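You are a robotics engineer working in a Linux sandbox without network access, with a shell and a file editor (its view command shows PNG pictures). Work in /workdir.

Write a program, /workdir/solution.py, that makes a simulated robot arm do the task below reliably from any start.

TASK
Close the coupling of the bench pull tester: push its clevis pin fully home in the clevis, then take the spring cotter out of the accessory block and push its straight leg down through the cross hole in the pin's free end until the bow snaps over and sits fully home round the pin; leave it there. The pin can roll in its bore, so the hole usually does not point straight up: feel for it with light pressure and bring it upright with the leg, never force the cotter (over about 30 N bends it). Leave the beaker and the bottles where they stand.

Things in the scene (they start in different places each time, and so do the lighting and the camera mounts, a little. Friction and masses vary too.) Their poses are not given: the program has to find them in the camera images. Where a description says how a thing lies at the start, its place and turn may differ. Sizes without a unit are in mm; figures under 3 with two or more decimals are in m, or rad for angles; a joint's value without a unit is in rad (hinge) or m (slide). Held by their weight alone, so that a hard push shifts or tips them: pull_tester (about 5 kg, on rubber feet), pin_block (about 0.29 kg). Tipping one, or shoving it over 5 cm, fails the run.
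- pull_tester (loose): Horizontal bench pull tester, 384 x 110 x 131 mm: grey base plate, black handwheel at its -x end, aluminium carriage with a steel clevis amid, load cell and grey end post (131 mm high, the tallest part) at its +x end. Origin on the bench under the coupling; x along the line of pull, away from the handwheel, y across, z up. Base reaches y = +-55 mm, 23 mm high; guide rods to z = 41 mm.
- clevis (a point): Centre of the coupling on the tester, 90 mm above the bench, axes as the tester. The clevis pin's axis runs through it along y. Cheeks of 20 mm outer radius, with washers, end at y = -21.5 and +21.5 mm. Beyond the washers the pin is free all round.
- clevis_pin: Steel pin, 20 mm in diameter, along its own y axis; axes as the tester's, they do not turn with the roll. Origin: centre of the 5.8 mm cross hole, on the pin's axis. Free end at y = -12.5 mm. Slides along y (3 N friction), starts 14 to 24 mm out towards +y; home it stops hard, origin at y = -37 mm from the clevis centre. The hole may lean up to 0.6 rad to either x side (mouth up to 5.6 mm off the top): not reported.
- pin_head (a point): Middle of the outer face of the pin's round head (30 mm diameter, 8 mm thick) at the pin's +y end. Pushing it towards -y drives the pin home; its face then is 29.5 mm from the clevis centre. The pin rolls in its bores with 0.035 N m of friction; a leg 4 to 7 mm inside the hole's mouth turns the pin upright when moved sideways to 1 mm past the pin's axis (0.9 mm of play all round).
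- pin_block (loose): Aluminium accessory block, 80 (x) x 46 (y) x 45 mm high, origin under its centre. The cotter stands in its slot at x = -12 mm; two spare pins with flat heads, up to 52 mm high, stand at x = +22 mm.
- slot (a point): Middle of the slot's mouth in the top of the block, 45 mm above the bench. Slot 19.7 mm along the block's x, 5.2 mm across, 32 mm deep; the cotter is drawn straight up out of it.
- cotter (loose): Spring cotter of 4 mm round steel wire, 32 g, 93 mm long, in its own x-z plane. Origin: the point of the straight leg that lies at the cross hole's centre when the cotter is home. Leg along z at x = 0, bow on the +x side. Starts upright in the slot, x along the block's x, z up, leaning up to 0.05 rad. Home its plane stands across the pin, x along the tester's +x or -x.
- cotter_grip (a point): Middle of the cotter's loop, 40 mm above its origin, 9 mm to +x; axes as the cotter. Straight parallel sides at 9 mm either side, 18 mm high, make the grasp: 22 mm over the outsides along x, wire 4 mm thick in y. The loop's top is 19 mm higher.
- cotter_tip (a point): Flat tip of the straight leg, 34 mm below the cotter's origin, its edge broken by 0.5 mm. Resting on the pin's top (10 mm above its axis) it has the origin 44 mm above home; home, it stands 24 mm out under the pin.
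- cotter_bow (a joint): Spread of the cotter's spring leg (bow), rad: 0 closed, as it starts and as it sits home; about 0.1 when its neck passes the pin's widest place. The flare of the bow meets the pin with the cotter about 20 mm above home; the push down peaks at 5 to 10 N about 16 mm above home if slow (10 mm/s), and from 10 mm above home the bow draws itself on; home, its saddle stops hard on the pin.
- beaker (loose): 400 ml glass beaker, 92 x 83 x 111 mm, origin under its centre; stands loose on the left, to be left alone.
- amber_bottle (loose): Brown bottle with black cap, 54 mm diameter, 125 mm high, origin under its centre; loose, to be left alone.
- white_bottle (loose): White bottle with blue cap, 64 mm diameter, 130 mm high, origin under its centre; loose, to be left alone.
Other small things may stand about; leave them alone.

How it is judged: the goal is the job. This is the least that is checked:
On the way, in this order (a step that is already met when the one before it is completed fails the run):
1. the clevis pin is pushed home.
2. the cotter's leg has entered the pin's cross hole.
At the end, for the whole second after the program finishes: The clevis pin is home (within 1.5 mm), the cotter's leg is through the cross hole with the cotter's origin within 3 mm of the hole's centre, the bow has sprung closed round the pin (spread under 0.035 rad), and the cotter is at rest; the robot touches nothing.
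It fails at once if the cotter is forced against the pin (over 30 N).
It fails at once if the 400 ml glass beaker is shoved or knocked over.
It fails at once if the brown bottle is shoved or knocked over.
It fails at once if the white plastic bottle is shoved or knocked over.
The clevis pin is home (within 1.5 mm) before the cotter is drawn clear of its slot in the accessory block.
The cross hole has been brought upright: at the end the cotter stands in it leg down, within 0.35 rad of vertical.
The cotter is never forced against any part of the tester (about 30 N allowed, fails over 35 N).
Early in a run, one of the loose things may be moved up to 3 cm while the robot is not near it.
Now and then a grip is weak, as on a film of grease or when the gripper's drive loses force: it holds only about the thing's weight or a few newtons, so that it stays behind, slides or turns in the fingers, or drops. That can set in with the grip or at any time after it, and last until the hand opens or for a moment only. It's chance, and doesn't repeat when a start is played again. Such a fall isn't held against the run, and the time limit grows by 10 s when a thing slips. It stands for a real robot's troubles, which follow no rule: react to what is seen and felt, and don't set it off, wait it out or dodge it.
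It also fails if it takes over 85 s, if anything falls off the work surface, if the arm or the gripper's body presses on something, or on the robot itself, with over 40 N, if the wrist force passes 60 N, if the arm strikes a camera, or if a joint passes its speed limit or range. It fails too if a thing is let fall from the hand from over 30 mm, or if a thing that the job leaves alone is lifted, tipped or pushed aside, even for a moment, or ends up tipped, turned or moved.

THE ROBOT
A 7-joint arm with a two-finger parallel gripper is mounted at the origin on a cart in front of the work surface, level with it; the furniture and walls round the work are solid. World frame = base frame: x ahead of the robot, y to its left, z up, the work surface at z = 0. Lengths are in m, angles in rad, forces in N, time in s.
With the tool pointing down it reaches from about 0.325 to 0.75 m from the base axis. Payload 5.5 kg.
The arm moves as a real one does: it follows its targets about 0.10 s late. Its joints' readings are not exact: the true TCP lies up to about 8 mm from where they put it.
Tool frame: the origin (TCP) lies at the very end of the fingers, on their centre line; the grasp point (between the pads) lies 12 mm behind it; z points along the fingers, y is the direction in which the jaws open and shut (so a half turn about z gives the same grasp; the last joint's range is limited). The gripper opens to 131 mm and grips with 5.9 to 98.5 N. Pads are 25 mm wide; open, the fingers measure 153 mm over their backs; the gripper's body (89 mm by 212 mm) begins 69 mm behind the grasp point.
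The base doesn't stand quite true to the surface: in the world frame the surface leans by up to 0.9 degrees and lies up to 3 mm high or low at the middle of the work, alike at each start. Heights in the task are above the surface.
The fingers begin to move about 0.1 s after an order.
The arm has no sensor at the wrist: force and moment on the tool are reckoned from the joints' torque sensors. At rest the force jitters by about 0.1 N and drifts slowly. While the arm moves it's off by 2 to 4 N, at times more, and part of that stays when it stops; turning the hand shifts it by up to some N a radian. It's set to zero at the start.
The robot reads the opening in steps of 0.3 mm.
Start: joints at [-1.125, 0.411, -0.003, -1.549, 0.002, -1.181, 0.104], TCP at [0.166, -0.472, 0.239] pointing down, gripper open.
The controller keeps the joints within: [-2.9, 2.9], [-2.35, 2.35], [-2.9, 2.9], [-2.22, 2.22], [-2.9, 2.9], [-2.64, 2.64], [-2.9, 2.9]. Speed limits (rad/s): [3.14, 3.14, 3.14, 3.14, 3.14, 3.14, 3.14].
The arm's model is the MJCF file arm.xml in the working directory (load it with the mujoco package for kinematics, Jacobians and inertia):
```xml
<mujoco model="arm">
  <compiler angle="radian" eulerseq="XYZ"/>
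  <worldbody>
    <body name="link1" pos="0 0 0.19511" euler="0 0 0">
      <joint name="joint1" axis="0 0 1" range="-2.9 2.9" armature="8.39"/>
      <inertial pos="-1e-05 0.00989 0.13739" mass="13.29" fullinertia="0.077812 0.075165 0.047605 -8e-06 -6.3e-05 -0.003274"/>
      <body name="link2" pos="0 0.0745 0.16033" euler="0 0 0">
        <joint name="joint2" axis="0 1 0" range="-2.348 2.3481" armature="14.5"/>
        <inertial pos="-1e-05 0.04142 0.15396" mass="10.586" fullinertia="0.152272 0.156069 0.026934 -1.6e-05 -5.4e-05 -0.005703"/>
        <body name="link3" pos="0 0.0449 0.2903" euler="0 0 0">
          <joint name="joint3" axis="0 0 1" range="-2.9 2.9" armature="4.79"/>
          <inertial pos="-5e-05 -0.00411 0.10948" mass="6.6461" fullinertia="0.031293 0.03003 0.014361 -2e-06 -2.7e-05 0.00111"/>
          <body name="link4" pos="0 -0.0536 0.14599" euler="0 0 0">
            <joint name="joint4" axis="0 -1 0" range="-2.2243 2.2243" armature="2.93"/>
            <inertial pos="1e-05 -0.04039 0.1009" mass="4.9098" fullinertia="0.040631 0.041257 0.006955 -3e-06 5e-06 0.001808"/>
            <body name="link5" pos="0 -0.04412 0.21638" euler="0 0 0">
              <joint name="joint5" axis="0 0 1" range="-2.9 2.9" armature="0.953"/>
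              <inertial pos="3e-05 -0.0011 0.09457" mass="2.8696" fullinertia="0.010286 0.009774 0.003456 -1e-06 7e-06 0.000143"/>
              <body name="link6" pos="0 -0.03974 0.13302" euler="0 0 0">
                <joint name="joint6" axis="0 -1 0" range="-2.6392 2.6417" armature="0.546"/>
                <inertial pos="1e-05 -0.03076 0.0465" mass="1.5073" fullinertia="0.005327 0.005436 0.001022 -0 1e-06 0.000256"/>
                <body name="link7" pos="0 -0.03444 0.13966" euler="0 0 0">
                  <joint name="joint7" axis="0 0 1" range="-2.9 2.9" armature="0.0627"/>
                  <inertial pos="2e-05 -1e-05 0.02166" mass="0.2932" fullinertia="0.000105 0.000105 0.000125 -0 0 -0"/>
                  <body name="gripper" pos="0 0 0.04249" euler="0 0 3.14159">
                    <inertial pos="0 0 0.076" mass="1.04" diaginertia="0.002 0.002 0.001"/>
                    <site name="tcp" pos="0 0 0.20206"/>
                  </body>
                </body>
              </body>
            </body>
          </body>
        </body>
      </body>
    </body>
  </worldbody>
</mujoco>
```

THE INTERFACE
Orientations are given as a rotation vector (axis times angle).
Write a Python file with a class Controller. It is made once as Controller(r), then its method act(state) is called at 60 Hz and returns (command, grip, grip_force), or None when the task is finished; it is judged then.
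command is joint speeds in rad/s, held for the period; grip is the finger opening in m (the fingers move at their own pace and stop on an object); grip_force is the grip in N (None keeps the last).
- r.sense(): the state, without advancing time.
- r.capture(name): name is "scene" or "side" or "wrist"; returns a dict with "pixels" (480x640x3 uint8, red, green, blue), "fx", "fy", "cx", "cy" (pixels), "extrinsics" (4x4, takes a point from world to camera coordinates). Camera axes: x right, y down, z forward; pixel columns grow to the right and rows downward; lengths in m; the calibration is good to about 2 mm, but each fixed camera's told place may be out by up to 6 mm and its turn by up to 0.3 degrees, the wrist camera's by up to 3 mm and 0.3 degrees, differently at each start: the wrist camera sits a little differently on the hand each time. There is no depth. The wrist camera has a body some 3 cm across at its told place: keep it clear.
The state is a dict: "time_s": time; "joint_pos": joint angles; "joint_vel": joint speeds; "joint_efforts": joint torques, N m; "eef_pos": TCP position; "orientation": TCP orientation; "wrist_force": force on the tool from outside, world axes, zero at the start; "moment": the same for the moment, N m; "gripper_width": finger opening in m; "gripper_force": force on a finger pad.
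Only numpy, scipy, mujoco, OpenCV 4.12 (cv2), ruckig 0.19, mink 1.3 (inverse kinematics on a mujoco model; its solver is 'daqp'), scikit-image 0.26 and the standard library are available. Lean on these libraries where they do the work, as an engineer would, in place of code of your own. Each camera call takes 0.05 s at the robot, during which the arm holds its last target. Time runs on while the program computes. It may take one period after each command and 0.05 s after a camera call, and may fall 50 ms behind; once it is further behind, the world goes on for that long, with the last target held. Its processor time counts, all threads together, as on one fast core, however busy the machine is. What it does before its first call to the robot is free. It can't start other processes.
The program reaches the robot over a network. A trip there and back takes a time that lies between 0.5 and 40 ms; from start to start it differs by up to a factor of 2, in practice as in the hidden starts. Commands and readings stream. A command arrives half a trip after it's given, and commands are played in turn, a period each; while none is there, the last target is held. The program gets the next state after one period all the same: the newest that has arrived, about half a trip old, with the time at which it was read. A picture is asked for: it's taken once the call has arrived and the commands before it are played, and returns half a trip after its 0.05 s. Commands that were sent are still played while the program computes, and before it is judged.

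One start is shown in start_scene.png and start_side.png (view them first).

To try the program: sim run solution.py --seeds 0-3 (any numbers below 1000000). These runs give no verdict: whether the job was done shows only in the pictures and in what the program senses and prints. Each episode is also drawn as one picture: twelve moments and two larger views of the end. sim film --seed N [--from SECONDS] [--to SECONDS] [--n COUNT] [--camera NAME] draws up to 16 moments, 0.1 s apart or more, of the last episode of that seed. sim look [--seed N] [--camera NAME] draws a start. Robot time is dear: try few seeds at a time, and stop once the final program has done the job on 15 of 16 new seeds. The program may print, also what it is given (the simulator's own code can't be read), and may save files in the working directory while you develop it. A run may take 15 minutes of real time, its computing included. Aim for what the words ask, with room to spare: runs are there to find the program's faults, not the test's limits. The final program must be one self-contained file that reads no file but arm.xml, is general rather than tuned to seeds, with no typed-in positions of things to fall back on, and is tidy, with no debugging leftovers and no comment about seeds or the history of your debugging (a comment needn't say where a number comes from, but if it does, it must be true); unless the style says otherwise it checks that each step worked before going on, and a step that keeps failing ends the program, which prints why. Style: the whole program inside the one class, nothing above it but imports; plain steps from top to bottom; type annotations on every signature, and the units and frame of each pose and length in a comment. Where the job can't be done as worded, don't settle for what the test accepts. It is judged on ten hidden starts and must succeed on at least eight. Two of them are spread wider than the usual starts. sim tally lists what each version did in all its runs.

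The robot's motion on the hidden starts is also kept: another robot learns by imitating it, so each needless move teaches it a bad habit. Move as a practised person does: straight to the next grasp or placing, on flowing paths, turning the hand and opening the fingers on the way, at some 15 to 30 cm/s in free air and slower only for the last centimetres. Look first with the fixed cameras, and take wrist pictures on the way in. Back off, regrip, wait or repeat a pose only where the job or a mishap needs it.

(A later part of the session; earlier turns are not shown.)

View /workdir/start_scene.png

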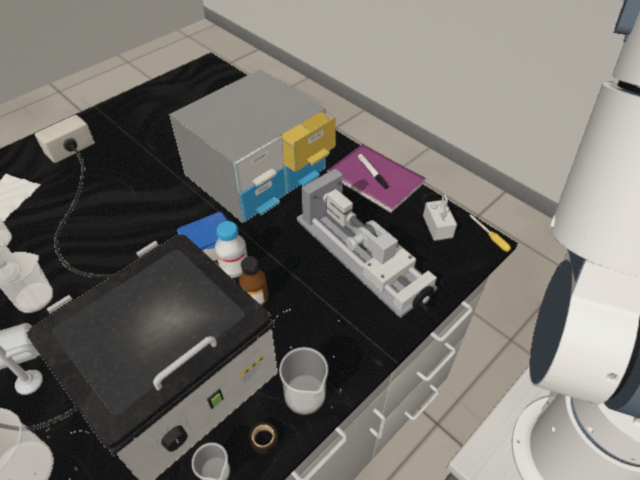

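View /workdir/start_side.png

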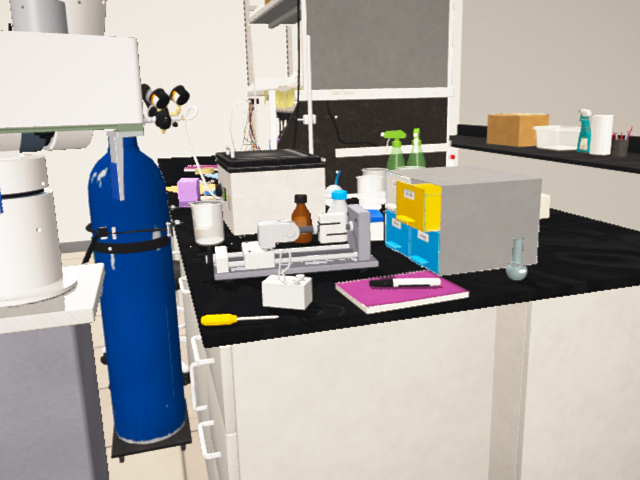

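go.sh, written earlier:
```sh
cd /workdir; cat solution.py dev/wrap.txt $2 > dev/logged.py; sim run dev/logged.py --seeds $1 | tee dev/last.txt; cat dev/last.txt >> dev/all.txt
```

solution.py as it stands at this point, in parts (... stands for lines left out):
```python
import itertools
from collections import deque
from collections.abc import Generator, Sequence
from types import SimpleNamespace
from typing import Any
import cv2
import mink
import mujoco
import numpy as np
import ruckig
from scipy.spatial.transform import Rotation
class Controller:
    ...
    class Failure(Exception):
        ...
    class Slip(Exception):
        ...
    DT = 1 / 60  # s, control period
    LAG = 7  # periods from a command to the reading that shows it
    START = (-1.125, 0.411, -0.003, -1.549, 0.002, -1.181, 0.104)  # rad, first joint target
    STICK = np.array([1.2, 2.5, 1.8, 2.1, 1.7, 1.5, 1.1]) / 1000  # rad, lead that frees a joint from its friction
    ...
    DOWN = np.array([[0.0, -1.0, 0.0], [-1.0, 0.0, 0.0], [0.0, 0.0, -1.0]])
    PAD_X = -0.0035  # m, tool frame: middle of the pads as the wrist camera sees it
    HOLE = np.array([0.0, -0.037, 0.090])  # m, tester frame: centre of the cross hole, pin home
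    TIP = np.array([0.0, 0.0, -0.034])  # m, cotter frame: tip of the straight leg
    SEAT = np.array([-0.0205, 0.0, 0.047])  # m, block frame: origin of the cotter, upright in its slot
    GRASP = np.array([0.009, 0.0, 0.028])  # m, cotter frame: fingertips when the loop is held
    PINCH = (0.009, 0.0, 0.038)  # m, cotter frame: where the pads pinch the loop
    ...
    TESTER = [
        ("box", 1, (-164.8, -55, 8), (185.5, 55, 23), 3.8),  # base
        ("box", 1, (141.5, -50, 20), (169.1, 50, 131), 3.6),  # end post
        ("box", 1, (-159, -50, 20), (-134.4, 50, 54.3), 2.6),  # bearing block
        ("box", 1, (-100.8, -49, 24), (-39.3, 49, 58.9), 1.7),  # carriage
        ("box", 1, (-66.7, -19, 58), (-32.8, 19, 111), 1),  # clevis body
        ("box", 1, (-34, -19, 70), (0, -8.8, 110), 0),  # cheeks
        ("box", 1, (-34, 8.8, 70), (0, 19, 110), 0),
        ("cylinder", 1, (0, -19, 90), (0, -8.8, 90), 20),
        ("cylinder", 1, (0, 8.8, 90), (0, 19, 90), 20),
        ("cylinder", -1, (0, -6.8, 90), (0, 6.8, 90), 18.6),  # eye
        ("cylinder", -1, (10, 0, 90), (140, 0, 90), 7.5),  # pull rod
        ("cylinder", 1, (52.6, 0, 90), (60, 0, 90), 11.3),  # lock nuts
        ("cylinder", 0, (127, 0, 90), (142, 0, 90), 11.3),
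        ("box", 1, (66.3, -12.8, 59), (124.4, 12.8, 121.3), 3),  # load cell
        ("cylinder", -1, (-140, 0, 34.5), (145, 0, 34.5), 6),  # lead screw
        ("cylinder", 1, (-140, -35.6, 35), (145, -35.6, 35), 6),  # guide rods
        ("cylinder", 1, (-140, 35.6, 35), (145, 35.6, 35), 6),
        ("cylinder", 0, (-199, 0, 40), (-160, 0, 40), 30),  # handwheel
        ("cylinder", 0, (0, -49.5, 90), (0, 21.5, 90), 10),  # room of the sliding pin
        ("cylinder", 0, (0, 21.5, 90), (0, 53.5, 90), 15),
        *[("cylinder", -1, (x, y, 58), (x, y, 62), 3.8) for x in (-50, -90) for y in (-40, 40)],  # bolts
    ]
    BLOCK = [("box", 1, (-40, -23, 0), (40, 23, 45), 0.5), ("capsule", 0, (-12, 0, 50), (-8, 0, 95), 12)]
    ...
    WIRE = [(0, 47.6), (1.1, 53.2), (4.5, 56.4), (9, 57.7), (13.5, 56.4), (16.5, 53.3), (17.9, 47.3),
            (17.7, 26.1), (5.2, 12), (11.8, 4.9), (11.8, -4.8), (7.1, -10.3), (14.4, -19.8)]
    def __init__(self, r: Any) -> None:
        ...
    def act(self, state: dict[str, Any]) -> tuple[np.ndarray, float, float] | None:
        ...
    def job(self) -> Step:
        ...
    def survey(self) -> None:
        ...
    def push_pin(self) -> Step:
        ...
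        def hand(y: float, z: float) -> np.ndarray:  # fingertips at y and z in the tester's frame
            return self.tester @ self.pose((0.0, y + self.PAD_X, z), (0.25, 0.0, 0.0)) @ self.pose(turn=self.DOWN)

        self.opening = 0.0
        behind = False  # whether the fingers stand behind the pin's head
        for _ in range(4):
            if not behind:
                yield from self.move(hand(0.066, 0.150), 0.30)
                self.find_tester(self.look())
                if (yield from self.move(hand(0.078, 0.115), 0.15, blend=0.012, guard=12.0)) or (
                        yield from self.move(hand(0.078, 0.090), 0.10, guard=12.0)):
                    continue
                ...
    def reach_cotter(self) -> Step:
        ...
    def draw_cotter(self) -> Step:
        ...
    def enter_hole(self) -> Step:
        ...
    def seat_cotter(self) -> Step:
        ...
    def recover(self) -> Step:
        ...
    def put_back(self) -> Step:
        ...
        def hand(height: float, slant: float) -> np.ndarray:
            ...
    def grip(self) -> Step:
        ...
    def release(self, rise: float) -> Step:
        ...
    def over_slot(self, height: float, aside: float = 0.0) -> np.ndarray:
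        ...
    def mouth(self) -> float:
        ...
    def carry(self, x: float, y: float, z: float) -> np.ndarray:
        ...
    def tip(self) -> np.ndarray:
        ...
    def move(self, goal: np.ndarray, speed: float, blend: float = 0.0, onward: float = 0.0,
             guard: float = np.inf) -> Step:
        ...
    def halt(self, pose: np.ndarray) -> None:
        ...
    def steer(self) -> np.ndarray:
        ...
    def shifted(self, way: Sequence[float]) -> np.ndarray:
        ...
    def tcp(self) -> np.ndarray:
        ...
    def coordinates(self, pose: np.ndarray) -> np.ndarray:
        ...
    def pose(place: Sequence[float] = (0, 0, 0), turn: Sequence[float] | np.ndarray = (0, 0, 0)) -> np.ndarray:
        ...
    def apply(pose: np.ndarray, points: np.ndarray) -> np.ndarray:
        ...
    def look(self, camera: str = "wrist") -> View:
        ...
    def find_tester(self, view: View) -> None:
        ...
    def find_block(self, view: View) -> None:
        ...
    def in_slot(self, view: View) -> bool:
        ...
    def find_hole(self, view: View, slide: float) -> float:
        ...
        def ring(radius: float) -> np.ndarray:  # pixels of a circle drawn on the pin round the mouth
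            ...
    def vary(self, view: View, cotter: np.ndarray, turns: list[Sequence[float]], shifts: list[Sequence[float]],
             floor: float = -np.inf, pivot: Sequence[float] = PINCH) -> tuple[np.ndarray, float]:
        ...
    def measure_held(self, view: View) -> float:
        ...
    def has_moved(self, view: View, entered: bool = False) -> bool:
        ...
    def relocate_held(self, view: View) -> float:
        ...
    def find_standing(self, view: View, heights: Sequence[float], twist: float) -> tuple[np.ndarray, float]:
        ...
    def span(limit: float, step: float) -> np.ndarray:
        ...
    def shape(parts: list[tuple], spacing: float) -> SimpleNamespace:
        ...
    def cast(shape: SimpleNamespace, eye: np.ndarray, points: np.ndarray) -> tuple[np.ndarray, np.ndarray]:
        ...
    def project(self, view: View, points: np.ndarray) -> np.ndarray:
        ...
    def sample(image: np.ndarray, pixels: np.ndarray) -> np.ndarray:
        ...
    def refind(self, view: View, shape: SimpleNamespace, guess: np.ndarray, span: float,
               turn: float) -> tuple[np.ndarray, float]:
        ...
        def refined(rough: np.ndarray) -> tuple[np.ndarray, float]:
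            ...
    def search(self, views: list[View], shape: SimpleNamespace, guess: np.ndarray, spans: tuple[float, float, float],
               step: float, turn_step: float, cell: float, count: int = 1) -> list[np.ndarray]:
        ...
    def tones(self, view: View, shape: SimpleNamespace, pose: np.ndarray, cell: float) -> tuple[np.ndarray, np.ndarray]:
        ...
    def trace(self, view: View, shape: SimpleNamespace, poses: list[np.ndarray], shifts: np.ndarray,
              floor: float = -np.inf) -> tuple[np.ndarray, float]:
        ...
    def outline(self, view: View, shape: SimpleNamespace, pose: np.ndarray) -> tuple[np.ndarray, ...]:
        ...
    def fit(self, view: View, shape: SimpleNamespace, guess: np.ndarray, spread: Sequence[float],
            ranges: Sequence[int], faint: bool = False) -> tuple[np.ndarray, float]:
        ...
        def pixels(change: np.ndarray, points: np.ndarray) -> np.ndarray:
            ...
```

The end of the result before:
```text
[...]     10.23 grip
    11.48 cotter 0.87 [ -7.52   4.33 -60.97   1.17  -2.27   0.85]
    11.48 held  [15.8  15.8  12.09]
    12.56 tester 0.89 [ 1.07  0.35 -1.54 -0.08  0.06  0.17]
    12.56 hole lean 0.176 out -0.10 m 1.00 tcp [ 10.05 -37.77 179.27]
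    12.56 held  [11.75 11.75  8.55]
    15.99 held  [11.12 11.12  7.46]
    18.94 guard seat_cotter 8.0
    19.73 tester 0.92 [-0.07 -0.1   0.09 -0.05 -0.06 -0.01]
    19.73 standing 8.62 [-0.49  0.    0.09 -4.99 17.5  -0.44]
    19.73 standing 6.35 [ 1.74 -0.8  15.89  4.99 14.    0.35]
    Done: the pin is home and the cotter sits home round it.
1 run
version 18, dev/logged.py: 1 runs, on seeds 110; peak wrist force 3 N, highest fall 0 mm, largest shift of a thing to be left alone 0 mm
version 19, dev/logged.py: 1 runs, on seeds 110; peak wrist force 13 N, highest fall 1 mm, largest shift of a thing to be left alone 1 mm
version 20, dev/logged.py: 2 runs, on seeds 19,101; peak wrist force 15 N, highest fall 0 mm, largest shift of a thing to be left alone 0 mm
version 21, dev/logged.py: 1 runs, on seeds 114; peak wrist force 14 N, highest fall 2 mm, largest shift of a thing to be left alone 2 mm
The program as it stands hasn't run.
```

```bash
cd /workdir; sim film --seed 114 --n 12 --from 2.8 --to 3.9 --camera wrist; cat > dev/t_land.txt <<'E'

class Controller(Controller):
    """first look misplaces the tester by 28 mm, so the fingers come down on the pin's head"""
    n=0
    def find_tester(s,v):
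        super().find_tester(v); s.n+=1
        if s.n==1: s.tester=s.tester@s.pose((0,-.028,0))
    def job(s):
        s.survey(); yield from s.push_pin(); s.say('home')
E
bash dev/go.sh 16 dev/t_land.txt | grep -v -E "picture|LOG"; ls -t pics/part* | head -1
```

View /workdir/pics/part_12_114.png

```text
picture: /workdir/pics/part_12_114.png
seed 16: ran (8.93 s, 0.27 s of it while the program computed)
  peaks (forces smoothed over 0.04 s; joint_speed as a share of its limit): {'wrist_N': 43.23, 'joint_speed': 0.23}
  printed:
    3.07 tester 0.87 [ -7.38 -13.03   2.81   0.65   0.4   -0.5 ]
    3.88 guard push_pin 12.0
    4.49 tester 0.90 [ 0.38 28.53 -0.55  0.47  0.47  0.1 ]
    5.51 tester 0.85 [-0.42 -0.74  0.21 -0.27  0.05 -0.06]
    7.07 guard push_pin 7.0
    7.07 tester 0.88 [ 0.45  0.25  0.12  0.33 -0.    0.  ]
    7.07 hole lean -0.528 out -0.50 m 0.94 tcp [-0.8  40.75 89.52]
    7.62 home
1 run
pics/part_12_114.png
```

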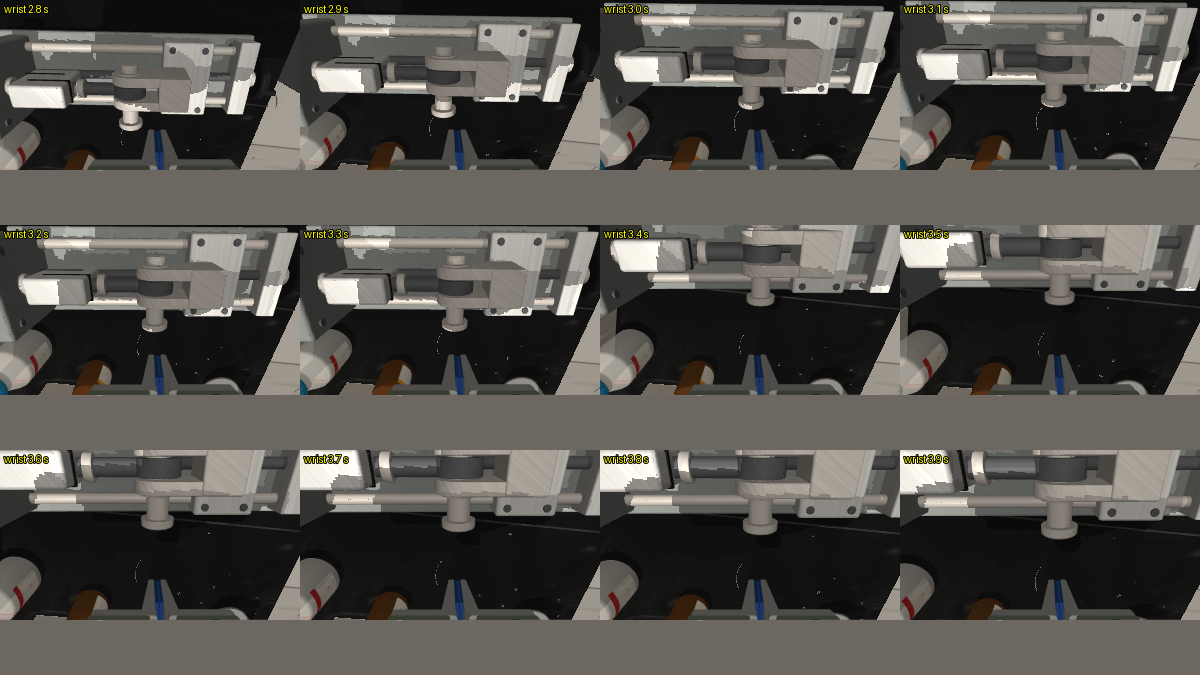

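```bash
cd /workdir; python - <<'E'
s=open('solution.py').read()
a='''                if (yield from self.move(hand(0.078, 0.115), 0.15, blend=0.012, guard=12.0)) or (
                        yield from self.move(hand(0.078, 0.090), 0.10, guard=12.0)):
'''
assert a in s
s=s.replace(a,'''                if ((yield from self.move(hand(0.078, 0.112), 0.15, onward=0.05, guard=12.0))
                        or (yield from self.move(hand(0.078, 0.090), 0.05, guard=9.0))):
''')
open('solution.py','w').write(s)
E
bash dev/go.sh 16 dev/t_land.txt | grep -v -E "picture|LOG"; awk 'length>120' solution.py; sed -n 170,262p solution.py
```

```text
seed 16: ran (9.3 s, 0.3 s of it while the program computed)
  peaks (forces smoothed over 0.04 s; joint_speed as a share of its limit): {'wrist_N': 27.82, 'joint_speed': 0.23}
  printed:
    3.05 tester 0.89 [ -7.38 -13.03   2.8    0.64   0.4   -0.5 ]
    4.04 guard push_pin 9.0
    4.64 tester 0.91 [ 0.36 28.49 -0.47  0.44  0.45  0.1 ]
    5.83 tester 0.78 [-0.41 -0.7   0.21 -0.19  0.02 -0.02]
    7.43 guard push_pin 7.0
    7.43 tester 0.87 [ 0.47  0.25  0.06  0.3   0.03 -0.04]
    7.43 hole lean -0.512 out -0.30 m 0.92 tcp [-0.92 40.71 89.61]
    7.99 home
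1 run

    def push_pin(self) -> Step:
        """Pushes the head with the shut fingers; the hand leans over the tester, away from the bottles."""
        def hand(y: float, z: float) -> np.ndarray:  # fingertips at y and z in the tester's frame
            return self.tester @ self.pose((0.0, y + self.PAD_X, z), (0.25, 0.0, 0.0)) @ self.pose(turn=self.DOWN)

        self.opening = 0.0
        behind = False  # whether the fingers stand behind the pin's head
        for _ in range(4):
            if not behind:
                yield from self.move(hand(0.066, 0.150), 0.30)
                self.find_tester(self.look())
                if ((yield from self.move(hand(0.078, 0.112), 0.15, onward=0.05, guard=12.0))
                        or (yield from self.move(hand(0.078, 0.090), 0.05, guard=9.0))):
                    continue
                self.find_tester(self.look())
            stopped = ((yield from self.move(hand(0.070, 0.090), 0.10, blend=0.003, guard=12.0))
                       or (yield from self.move(hand(0.050, 0.090), 0.05, onward=0.012, guard=12.0))
                       or (yield from self.move(hand(0.037, 0.090), 0.012, guard=7.0)))
            view = self.look()
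            self.find_tester(view)
            x, y, _ = self.apply(np.linalg.inv(self.tester), view["tool"][:3, 3])
            # Home: the fingers have met a hard stop where the head belongs, and the hole is not seen out of place.
            home = stopped and abs(x) < 0.012 and 0.037 < y < 0.047
            if home and self.find_hole(view, 0.006) > 0.6:
                home = self.hole[1] - self.HOLE[1] < 0.0005
            behind = not stopped and abs(x) < 0.02 and y > 0.038
            if not behind:
                yield from self.move(self.shifted(self.tester[:3, 1] * 0.005), 0.08, blend=0.003)
                yield from self.move(self.shifted((0.0, 0.0, 0.075)), 0.25, blend=0.035)
            if home:
                return
        raise self.Failure("the pin does not go home")

    def reach_cotter(self) -> Step:
        """Brings the open fingers down round the cotter's loop."""
        self.opening = 0.060
        for _ in range(3):
            yield from self.move(self.over_slot(0.060), 0.30)
            view = self.look()
            self.find_block(view)
            if not self.in_slot(view):
                raise self.Failure("the cotter is neither in the fingers nor in its slot")
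            aimed = self.block
            if (yield from self.move(self.over_slot(-0.0015), 0.13, guard=12.0)):
                continue
            self.find_block(self.look())
            if np.linalg.norm(self.block[:3, 3] - aimed[:3, 3]) < 0.005:
                return
        raise self.Failure("the fingers do not get down round the cotter's loop")

    def draw_cotter(self) -> Step:
        """Grips the loop, which sets the cotter upright, draws it out and measures how it is held."""
        for _ in range(8):
            grasp = self.over_slot(0.0)
            # Rising a little as the fingers shut frees the joints, so that the draw does not drag the block.
            self.precise, self.opening = True, 0.0
            yield from self.move(grasp, 0.010)
            yield from self.grip()
            self.held = np.linalg.inv(self.tcp()) @ self.block @ self.pose(self.SEAT)
            self.watching = True
            try:
                yield from self.move(self.over_slot(0.002), 0.012, onward=0.012)
                yield from self.move(self.over_slot(0.040), 0.15, onward=0.15)
                break
            except self.Slip:
                if self.target[2, 3] - grasp[2, 3] > 0.022:
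                    raise
                self.watching = False  # the leg is still in the slot: set it down and grip anew
                self.halt(self.target)
                yield from self.move(self.over_slot(-0.0015), 0.015, guard=5.0)
                yield from self.release(0.0)
                self.find_block(self.look())  # a slipping loop can turn the block
                yield from self.move(self.over_slot(-0.0015), 0.05, guard=8.0)
        else:
            raise self.Failure("the cotter stays behind in its slot")
        self.precise = False
        yield from self.move(self.over_slot(0.100, 0.012), 0.20)  # here the leg shows against the dark bench
        view = self.look()
        if self.measure_held(view) < 0.6 or self.has_moved(view):
            raise self.Slip

    def enter_hole(self) -> Step:
        """Feels for the hole's mouth with the leg, rolls the pin upright with it and passes it through."""
        # Offsets in x and y (mm, tester axes), tried in turn: round the mouth as seen, or else across the pin.
        near = ((0, 0), (0, 0), (1.3, 0), (-1.3, 0), (0, 1.3), (0, -1.3), (0, 0))
        across = ((0, 0), (1.8, 0), (-1.8, 0), (3.6, 0), (-3.6, 0), (5.4, 0), (-5.4, 0))
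        for attempt in range(len(near)):
            self.precise, self.watching = False, True
            for _ in range(3):  # look from above the mouth, and again if the tester has been moved
                hover = self.carry(self.mouth(), 0.0015, 0.026)
                yield from self.move(hover, 0.28)
                view = self.look()
```

```bash
cd /workdir; python - <<'E'
s=open('solution.py').read()
a=s[s.index("            # Home: the fingers"):s.index("            behind = not stopped")]
s=s.replace(a,'''            if not (stopped and abs(x) < 0.02 and 0.035 < y < 0.050):  # no hard stop where the head belongs
                home = False
            elif self.find_hole(view, 0.006) > 0.6:
                home = self.hole[1] - self.HOLE[1] < 0.0005
            else:
                home = abs(x) < 0.012 and y < 0.046
''')
open('solution.py','w').write(s)
E
md5sum solution.py; sim run solution.py --seeds 200-205 | grep -v -E "printed|picture"; sim tally | tail -1
```

```text
d3293fa40647f4f3bcafcb7453360faf  solution.py
seed 200: ran (19.75 s, 0.49 s of it while the program computed)
  peaks (forces smoothed over 0.04 s; joint_speed as a share of its limit): {'wrist_N': 13.81, 'joint_speed': 0.34}
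    Done: the pin is home and the cotter sits home round it.
seed 201: ran (20.23 s, 0.57 s of it while the program computed)
  peaks (forces smoothed over 0.04 s; joint_speed as a share of its limit): {'wrist_N': 15.41, 'joint_speed': 0.31}
    Done: the pin is home and the cotter sits home round it.
seed 202: ran (19.86 s, 0.52 s of it while the program computed)
  peaks (forces smoothed over 0.04 s; joint_speed as a share of its limit): {'wrist_N': 12.89, 'joint_speed': 0.53}
    Done: the pin is home and the cotter sits home round it.
seed 203: ran (21.25 s, 0.38 s of it while the program computed)
  peaks (forces smoothed over 0.04 s; joint_speed as a share of its limit): {'wrist_N': 12.5, 'joint_speed': 0.24}
    Done: the pin is home and the cotter sits home round it.
seed 204: ran (19.8 s, 0.33 s of it while the program computed)
  peaks (forces smoothed over 0.04 s; joint_speed as a share of its limit): {'wrist_N': 12.8, 'joint_speed': 0.39}
    Done: the pin is home and the cotter sits home round it.
seed 205: ran (20.23 s, 0.53 s of it while the program computed)
  peaks (forces smoothed over 0.04 s; joint_speed as a share of its limit): {'wrist_N': 12.99, 'joint_speed': 0.58}
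    Done: the pin is home and the cotter sits home round it.
6 run
version 24, solution.py as it stands: 6 runs, on seeds 200-205; peak wrist force 15 N, highest fall 0 mm, largest shift of a thing to be left alone 3 mm
```

```bash
cd /workdir; sim run solution.py --seeds 206-210 | grep -v -E "printed|picture"; sim tally | tail -1
```

```text
seed 206: ran (20.24 s, 0.47 s of it while the program computed)
  peaks (forces smoothed over 0.04 s; joint_speed as a share of its limit): {'wrist_N': 14.09, 'joint_speed': 0.46}
    Done: the pin is home and the cotter sits home round it.
seed 207: ran (18.71 s, 0.47 s of it while the program computed)
  peaks (forces smoothed over 0.04 s; joint_speed as a share of its limit): {'wrist_N': 15.12, 'joint_speed': 0.29}
    Done: the pin is home and the cotter sits home round it.
seed 208: ran (19.19 s, 0.38 s of it while the program computed)
  peaks (forces smoothed over 0.04 s; joint_speed as a share of its limit): {'wrist_N': 13.48, 'joint_speed': 0.22}
    Done: the pin is home and the cotter sits home round it.
seed 209: ran (25.92 s, 1.58 s of it while the program computed)
  peaks (forces smoothed over 0.04 s; joint_speed as a share of its limit): {'wrist_N': 15.93, 'joint_speed': 0.49}
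    Done: the pin is home and the cotter sits home round it.
seed 210: ran (20.96 s, 0.4 s of it while the program computed)
  peaks (forces smoothed over 0.04 s; joint_speed as a share of its limit): {'wrist_N': 13.5, 'joint_speed': 0.3}
    Done: the pin is home and the cotter sits home round it.
5 run
version 24, solution.py as it stands: 11 runs, on seeds 200-210; peak wrist force 16 N, highest fall 0 mm, largest shift of a thing to be left alone 3 mm
```

```bash
cd /workdir; sim run solution.py --seeds 211-215 | grep -v -E "printed|picture"; sim tally | tail -1; md5sum solution.py; python - <<'E'
import cv2,glob,numpy as np
T=[]
for k in range(200,216):
    a=cv2.imread(sorted(glob.glob(f'pics/film_*_{k}.png'))[-1])
    w=cv2.resize(a[675+180:675+340,230:390],None,fx=1.5,fy=1.5,interpolation=cv2.INTER_CUBIC)
    s=cv2.resize(a[675+165:675+285,600+215:600+335],None,fx=2,fy=2,interpolation=cv2.INTER_CUBIC)
    t=np.hstack([w,s]);cv2.putText(t,str(k),(3,16),0,.6,(0,255,255),2);T.append(t)
cv2.imwrite('pics/a.png',np.vstack([np.hstack(T[i:i+4]) for i in range(0,16,4)]))
E
sim film --seed 209 --n 16 --from 8 --to 25.9 --camera wrist
```

View /workdir/pics/a.png

View /workdir/pics/part_13_209.png

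```text
seed 211: ran (31.22 s, 1.23 s of it while the program computed)
  peaks (forces smoothed over 0.04 s; joint_speed as a share of its limit): {'wrist_N': 14.38, 'joint_speed': 0.42}
    Done: the pin is home and the cotter sits home round it.
seed 212: ran (30.67 s, 0.85 s of it while the program computed)
  peaks (forces smoothed over 0.04 s; joint_speed as a share of its limit): {'wrist_N': 13.53, 'joint_speed': 0.21}
    Done: the pin is home and the cotter sits home round it.
seed 213: ran (20.75 s, 0.46 s of it while the program computed)
  peaks (forces smoothed over 0.04 s; joint_speed as a share of its limit): {'wrist_N': 14.17, 'joint_speed': 0.24}
    Done: the pin is home and the cotter sits home round it.
seed 214: ran (20.2 s, 0.39 s of it while the program computed)
  peaks (forces smoothed over 0.04 s; joint_speed as a share of its limit): {'wrist_N': 12.85, 'joint_speed': 0.22}
    Done: the pin is home and the cotter sits home round it.
seed 215: ran (19.56 s, 0.33 s of it while the program computed)
  peaks (forces smoothed over 0.04 s; joint_speed as a share of its limit): {'wrist_N': 13.56, 'joint_speed': 0.2}
    Done: the pin is home and the cotter sits home round it.
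5 run
version 24, solution.py as it stands: 16 runs, on seeds 200-215; peak wrist force 16 N, highest fall 2 mm, largest shift of a thing to be left alone 3 mm
d3293fa40647f4f3bcafcb7453360faf  solution.py
picture: /workdir/pics/part_13_209.png
```

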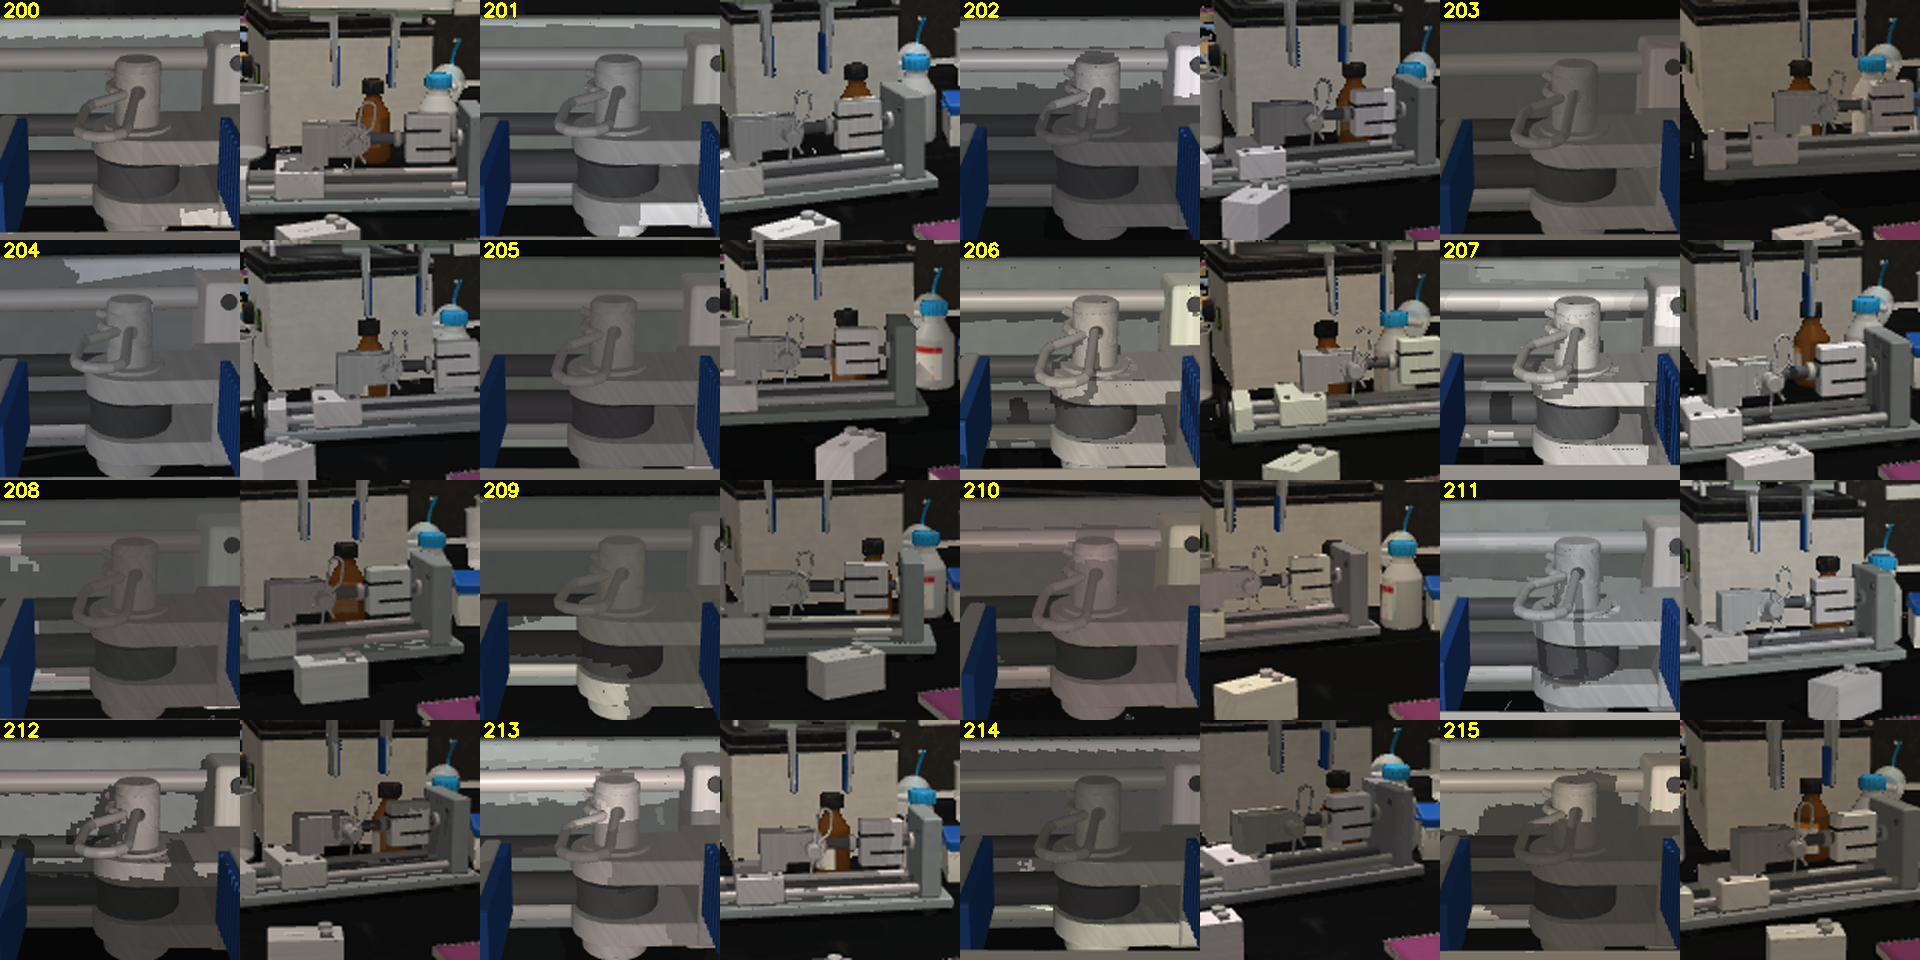

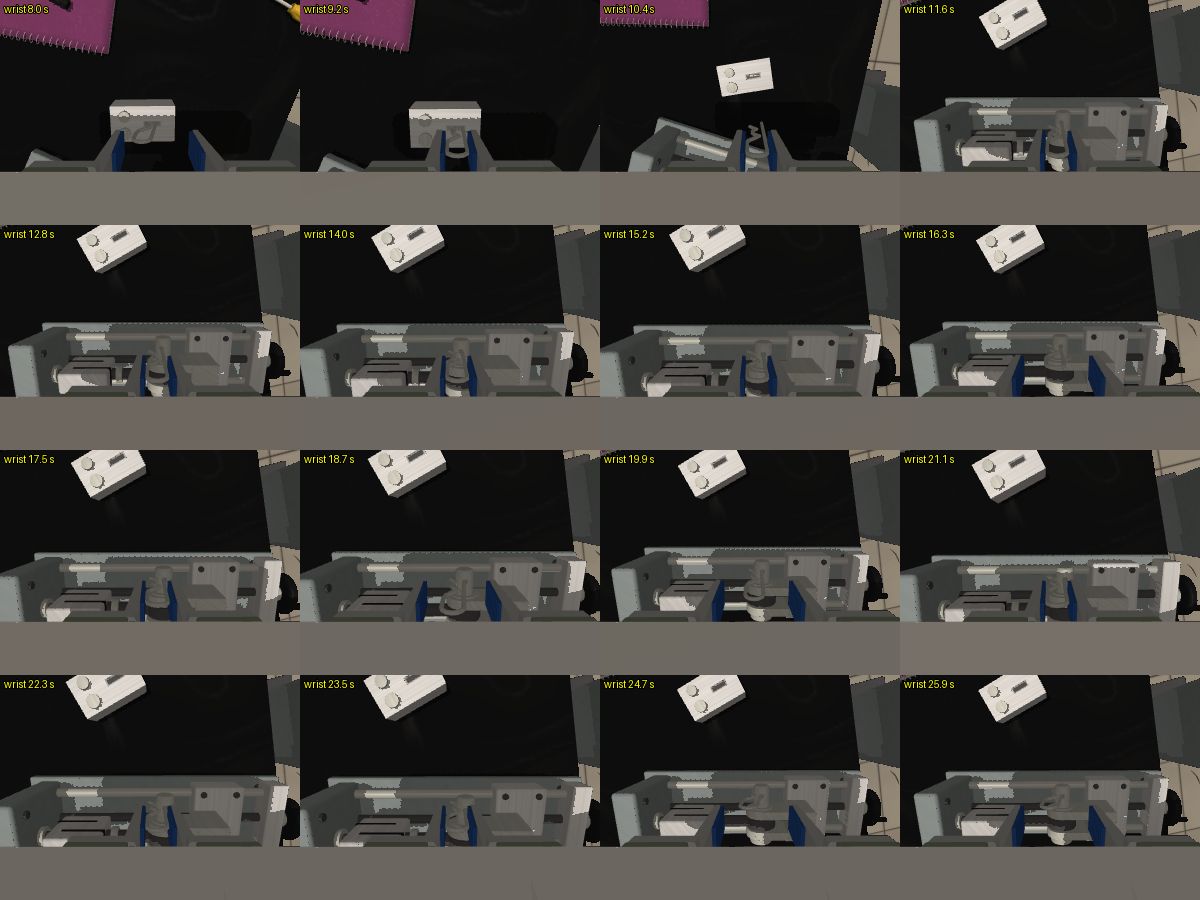

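```bash
cd /workdir; sim film --seed 211 --n 12 --from 8.5 --to 25 --camera wrist; sim film --seed 212 --n 12 --from 8.5 --to 25 --camera wrist; python -c "
import cv2,numpy as np
cv2.imwrite('pics/a.png',np.vstack([cv2.imread('pics/part_14_211.png'),cv2.imread('pics/part_15_212.png')]))"
```

View /workdir/pics/a.png

```text
picture: /workdir/pics/part_14_211.png
picture: /workdir/pics/part_15_212.png
```

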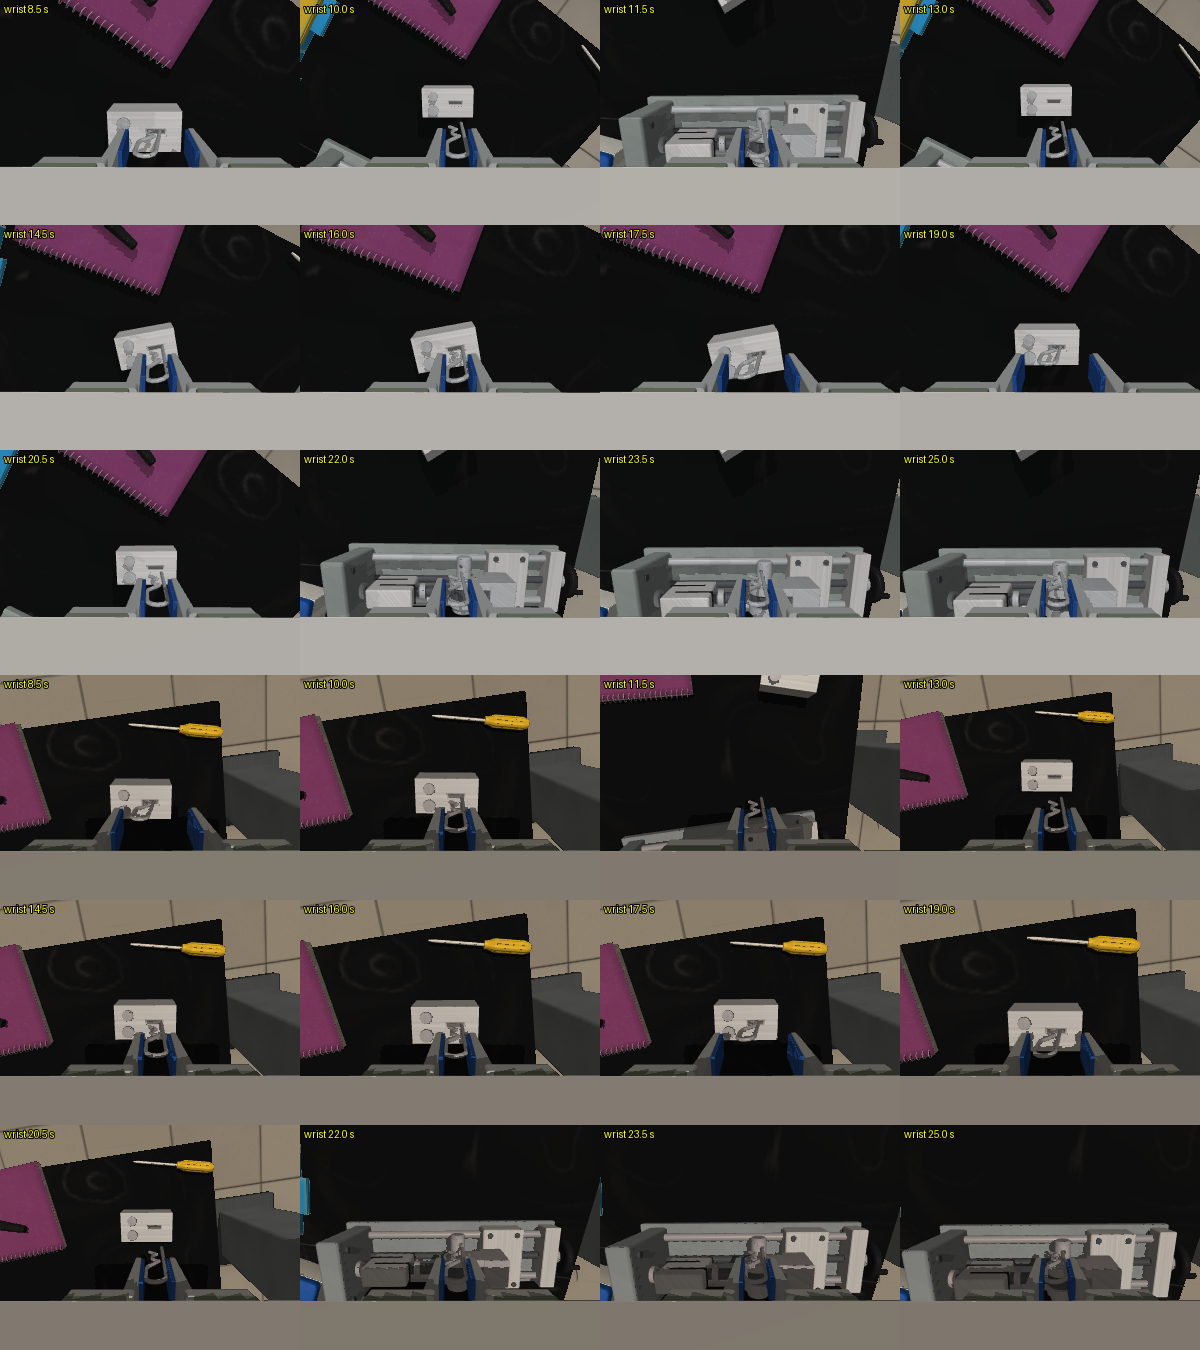

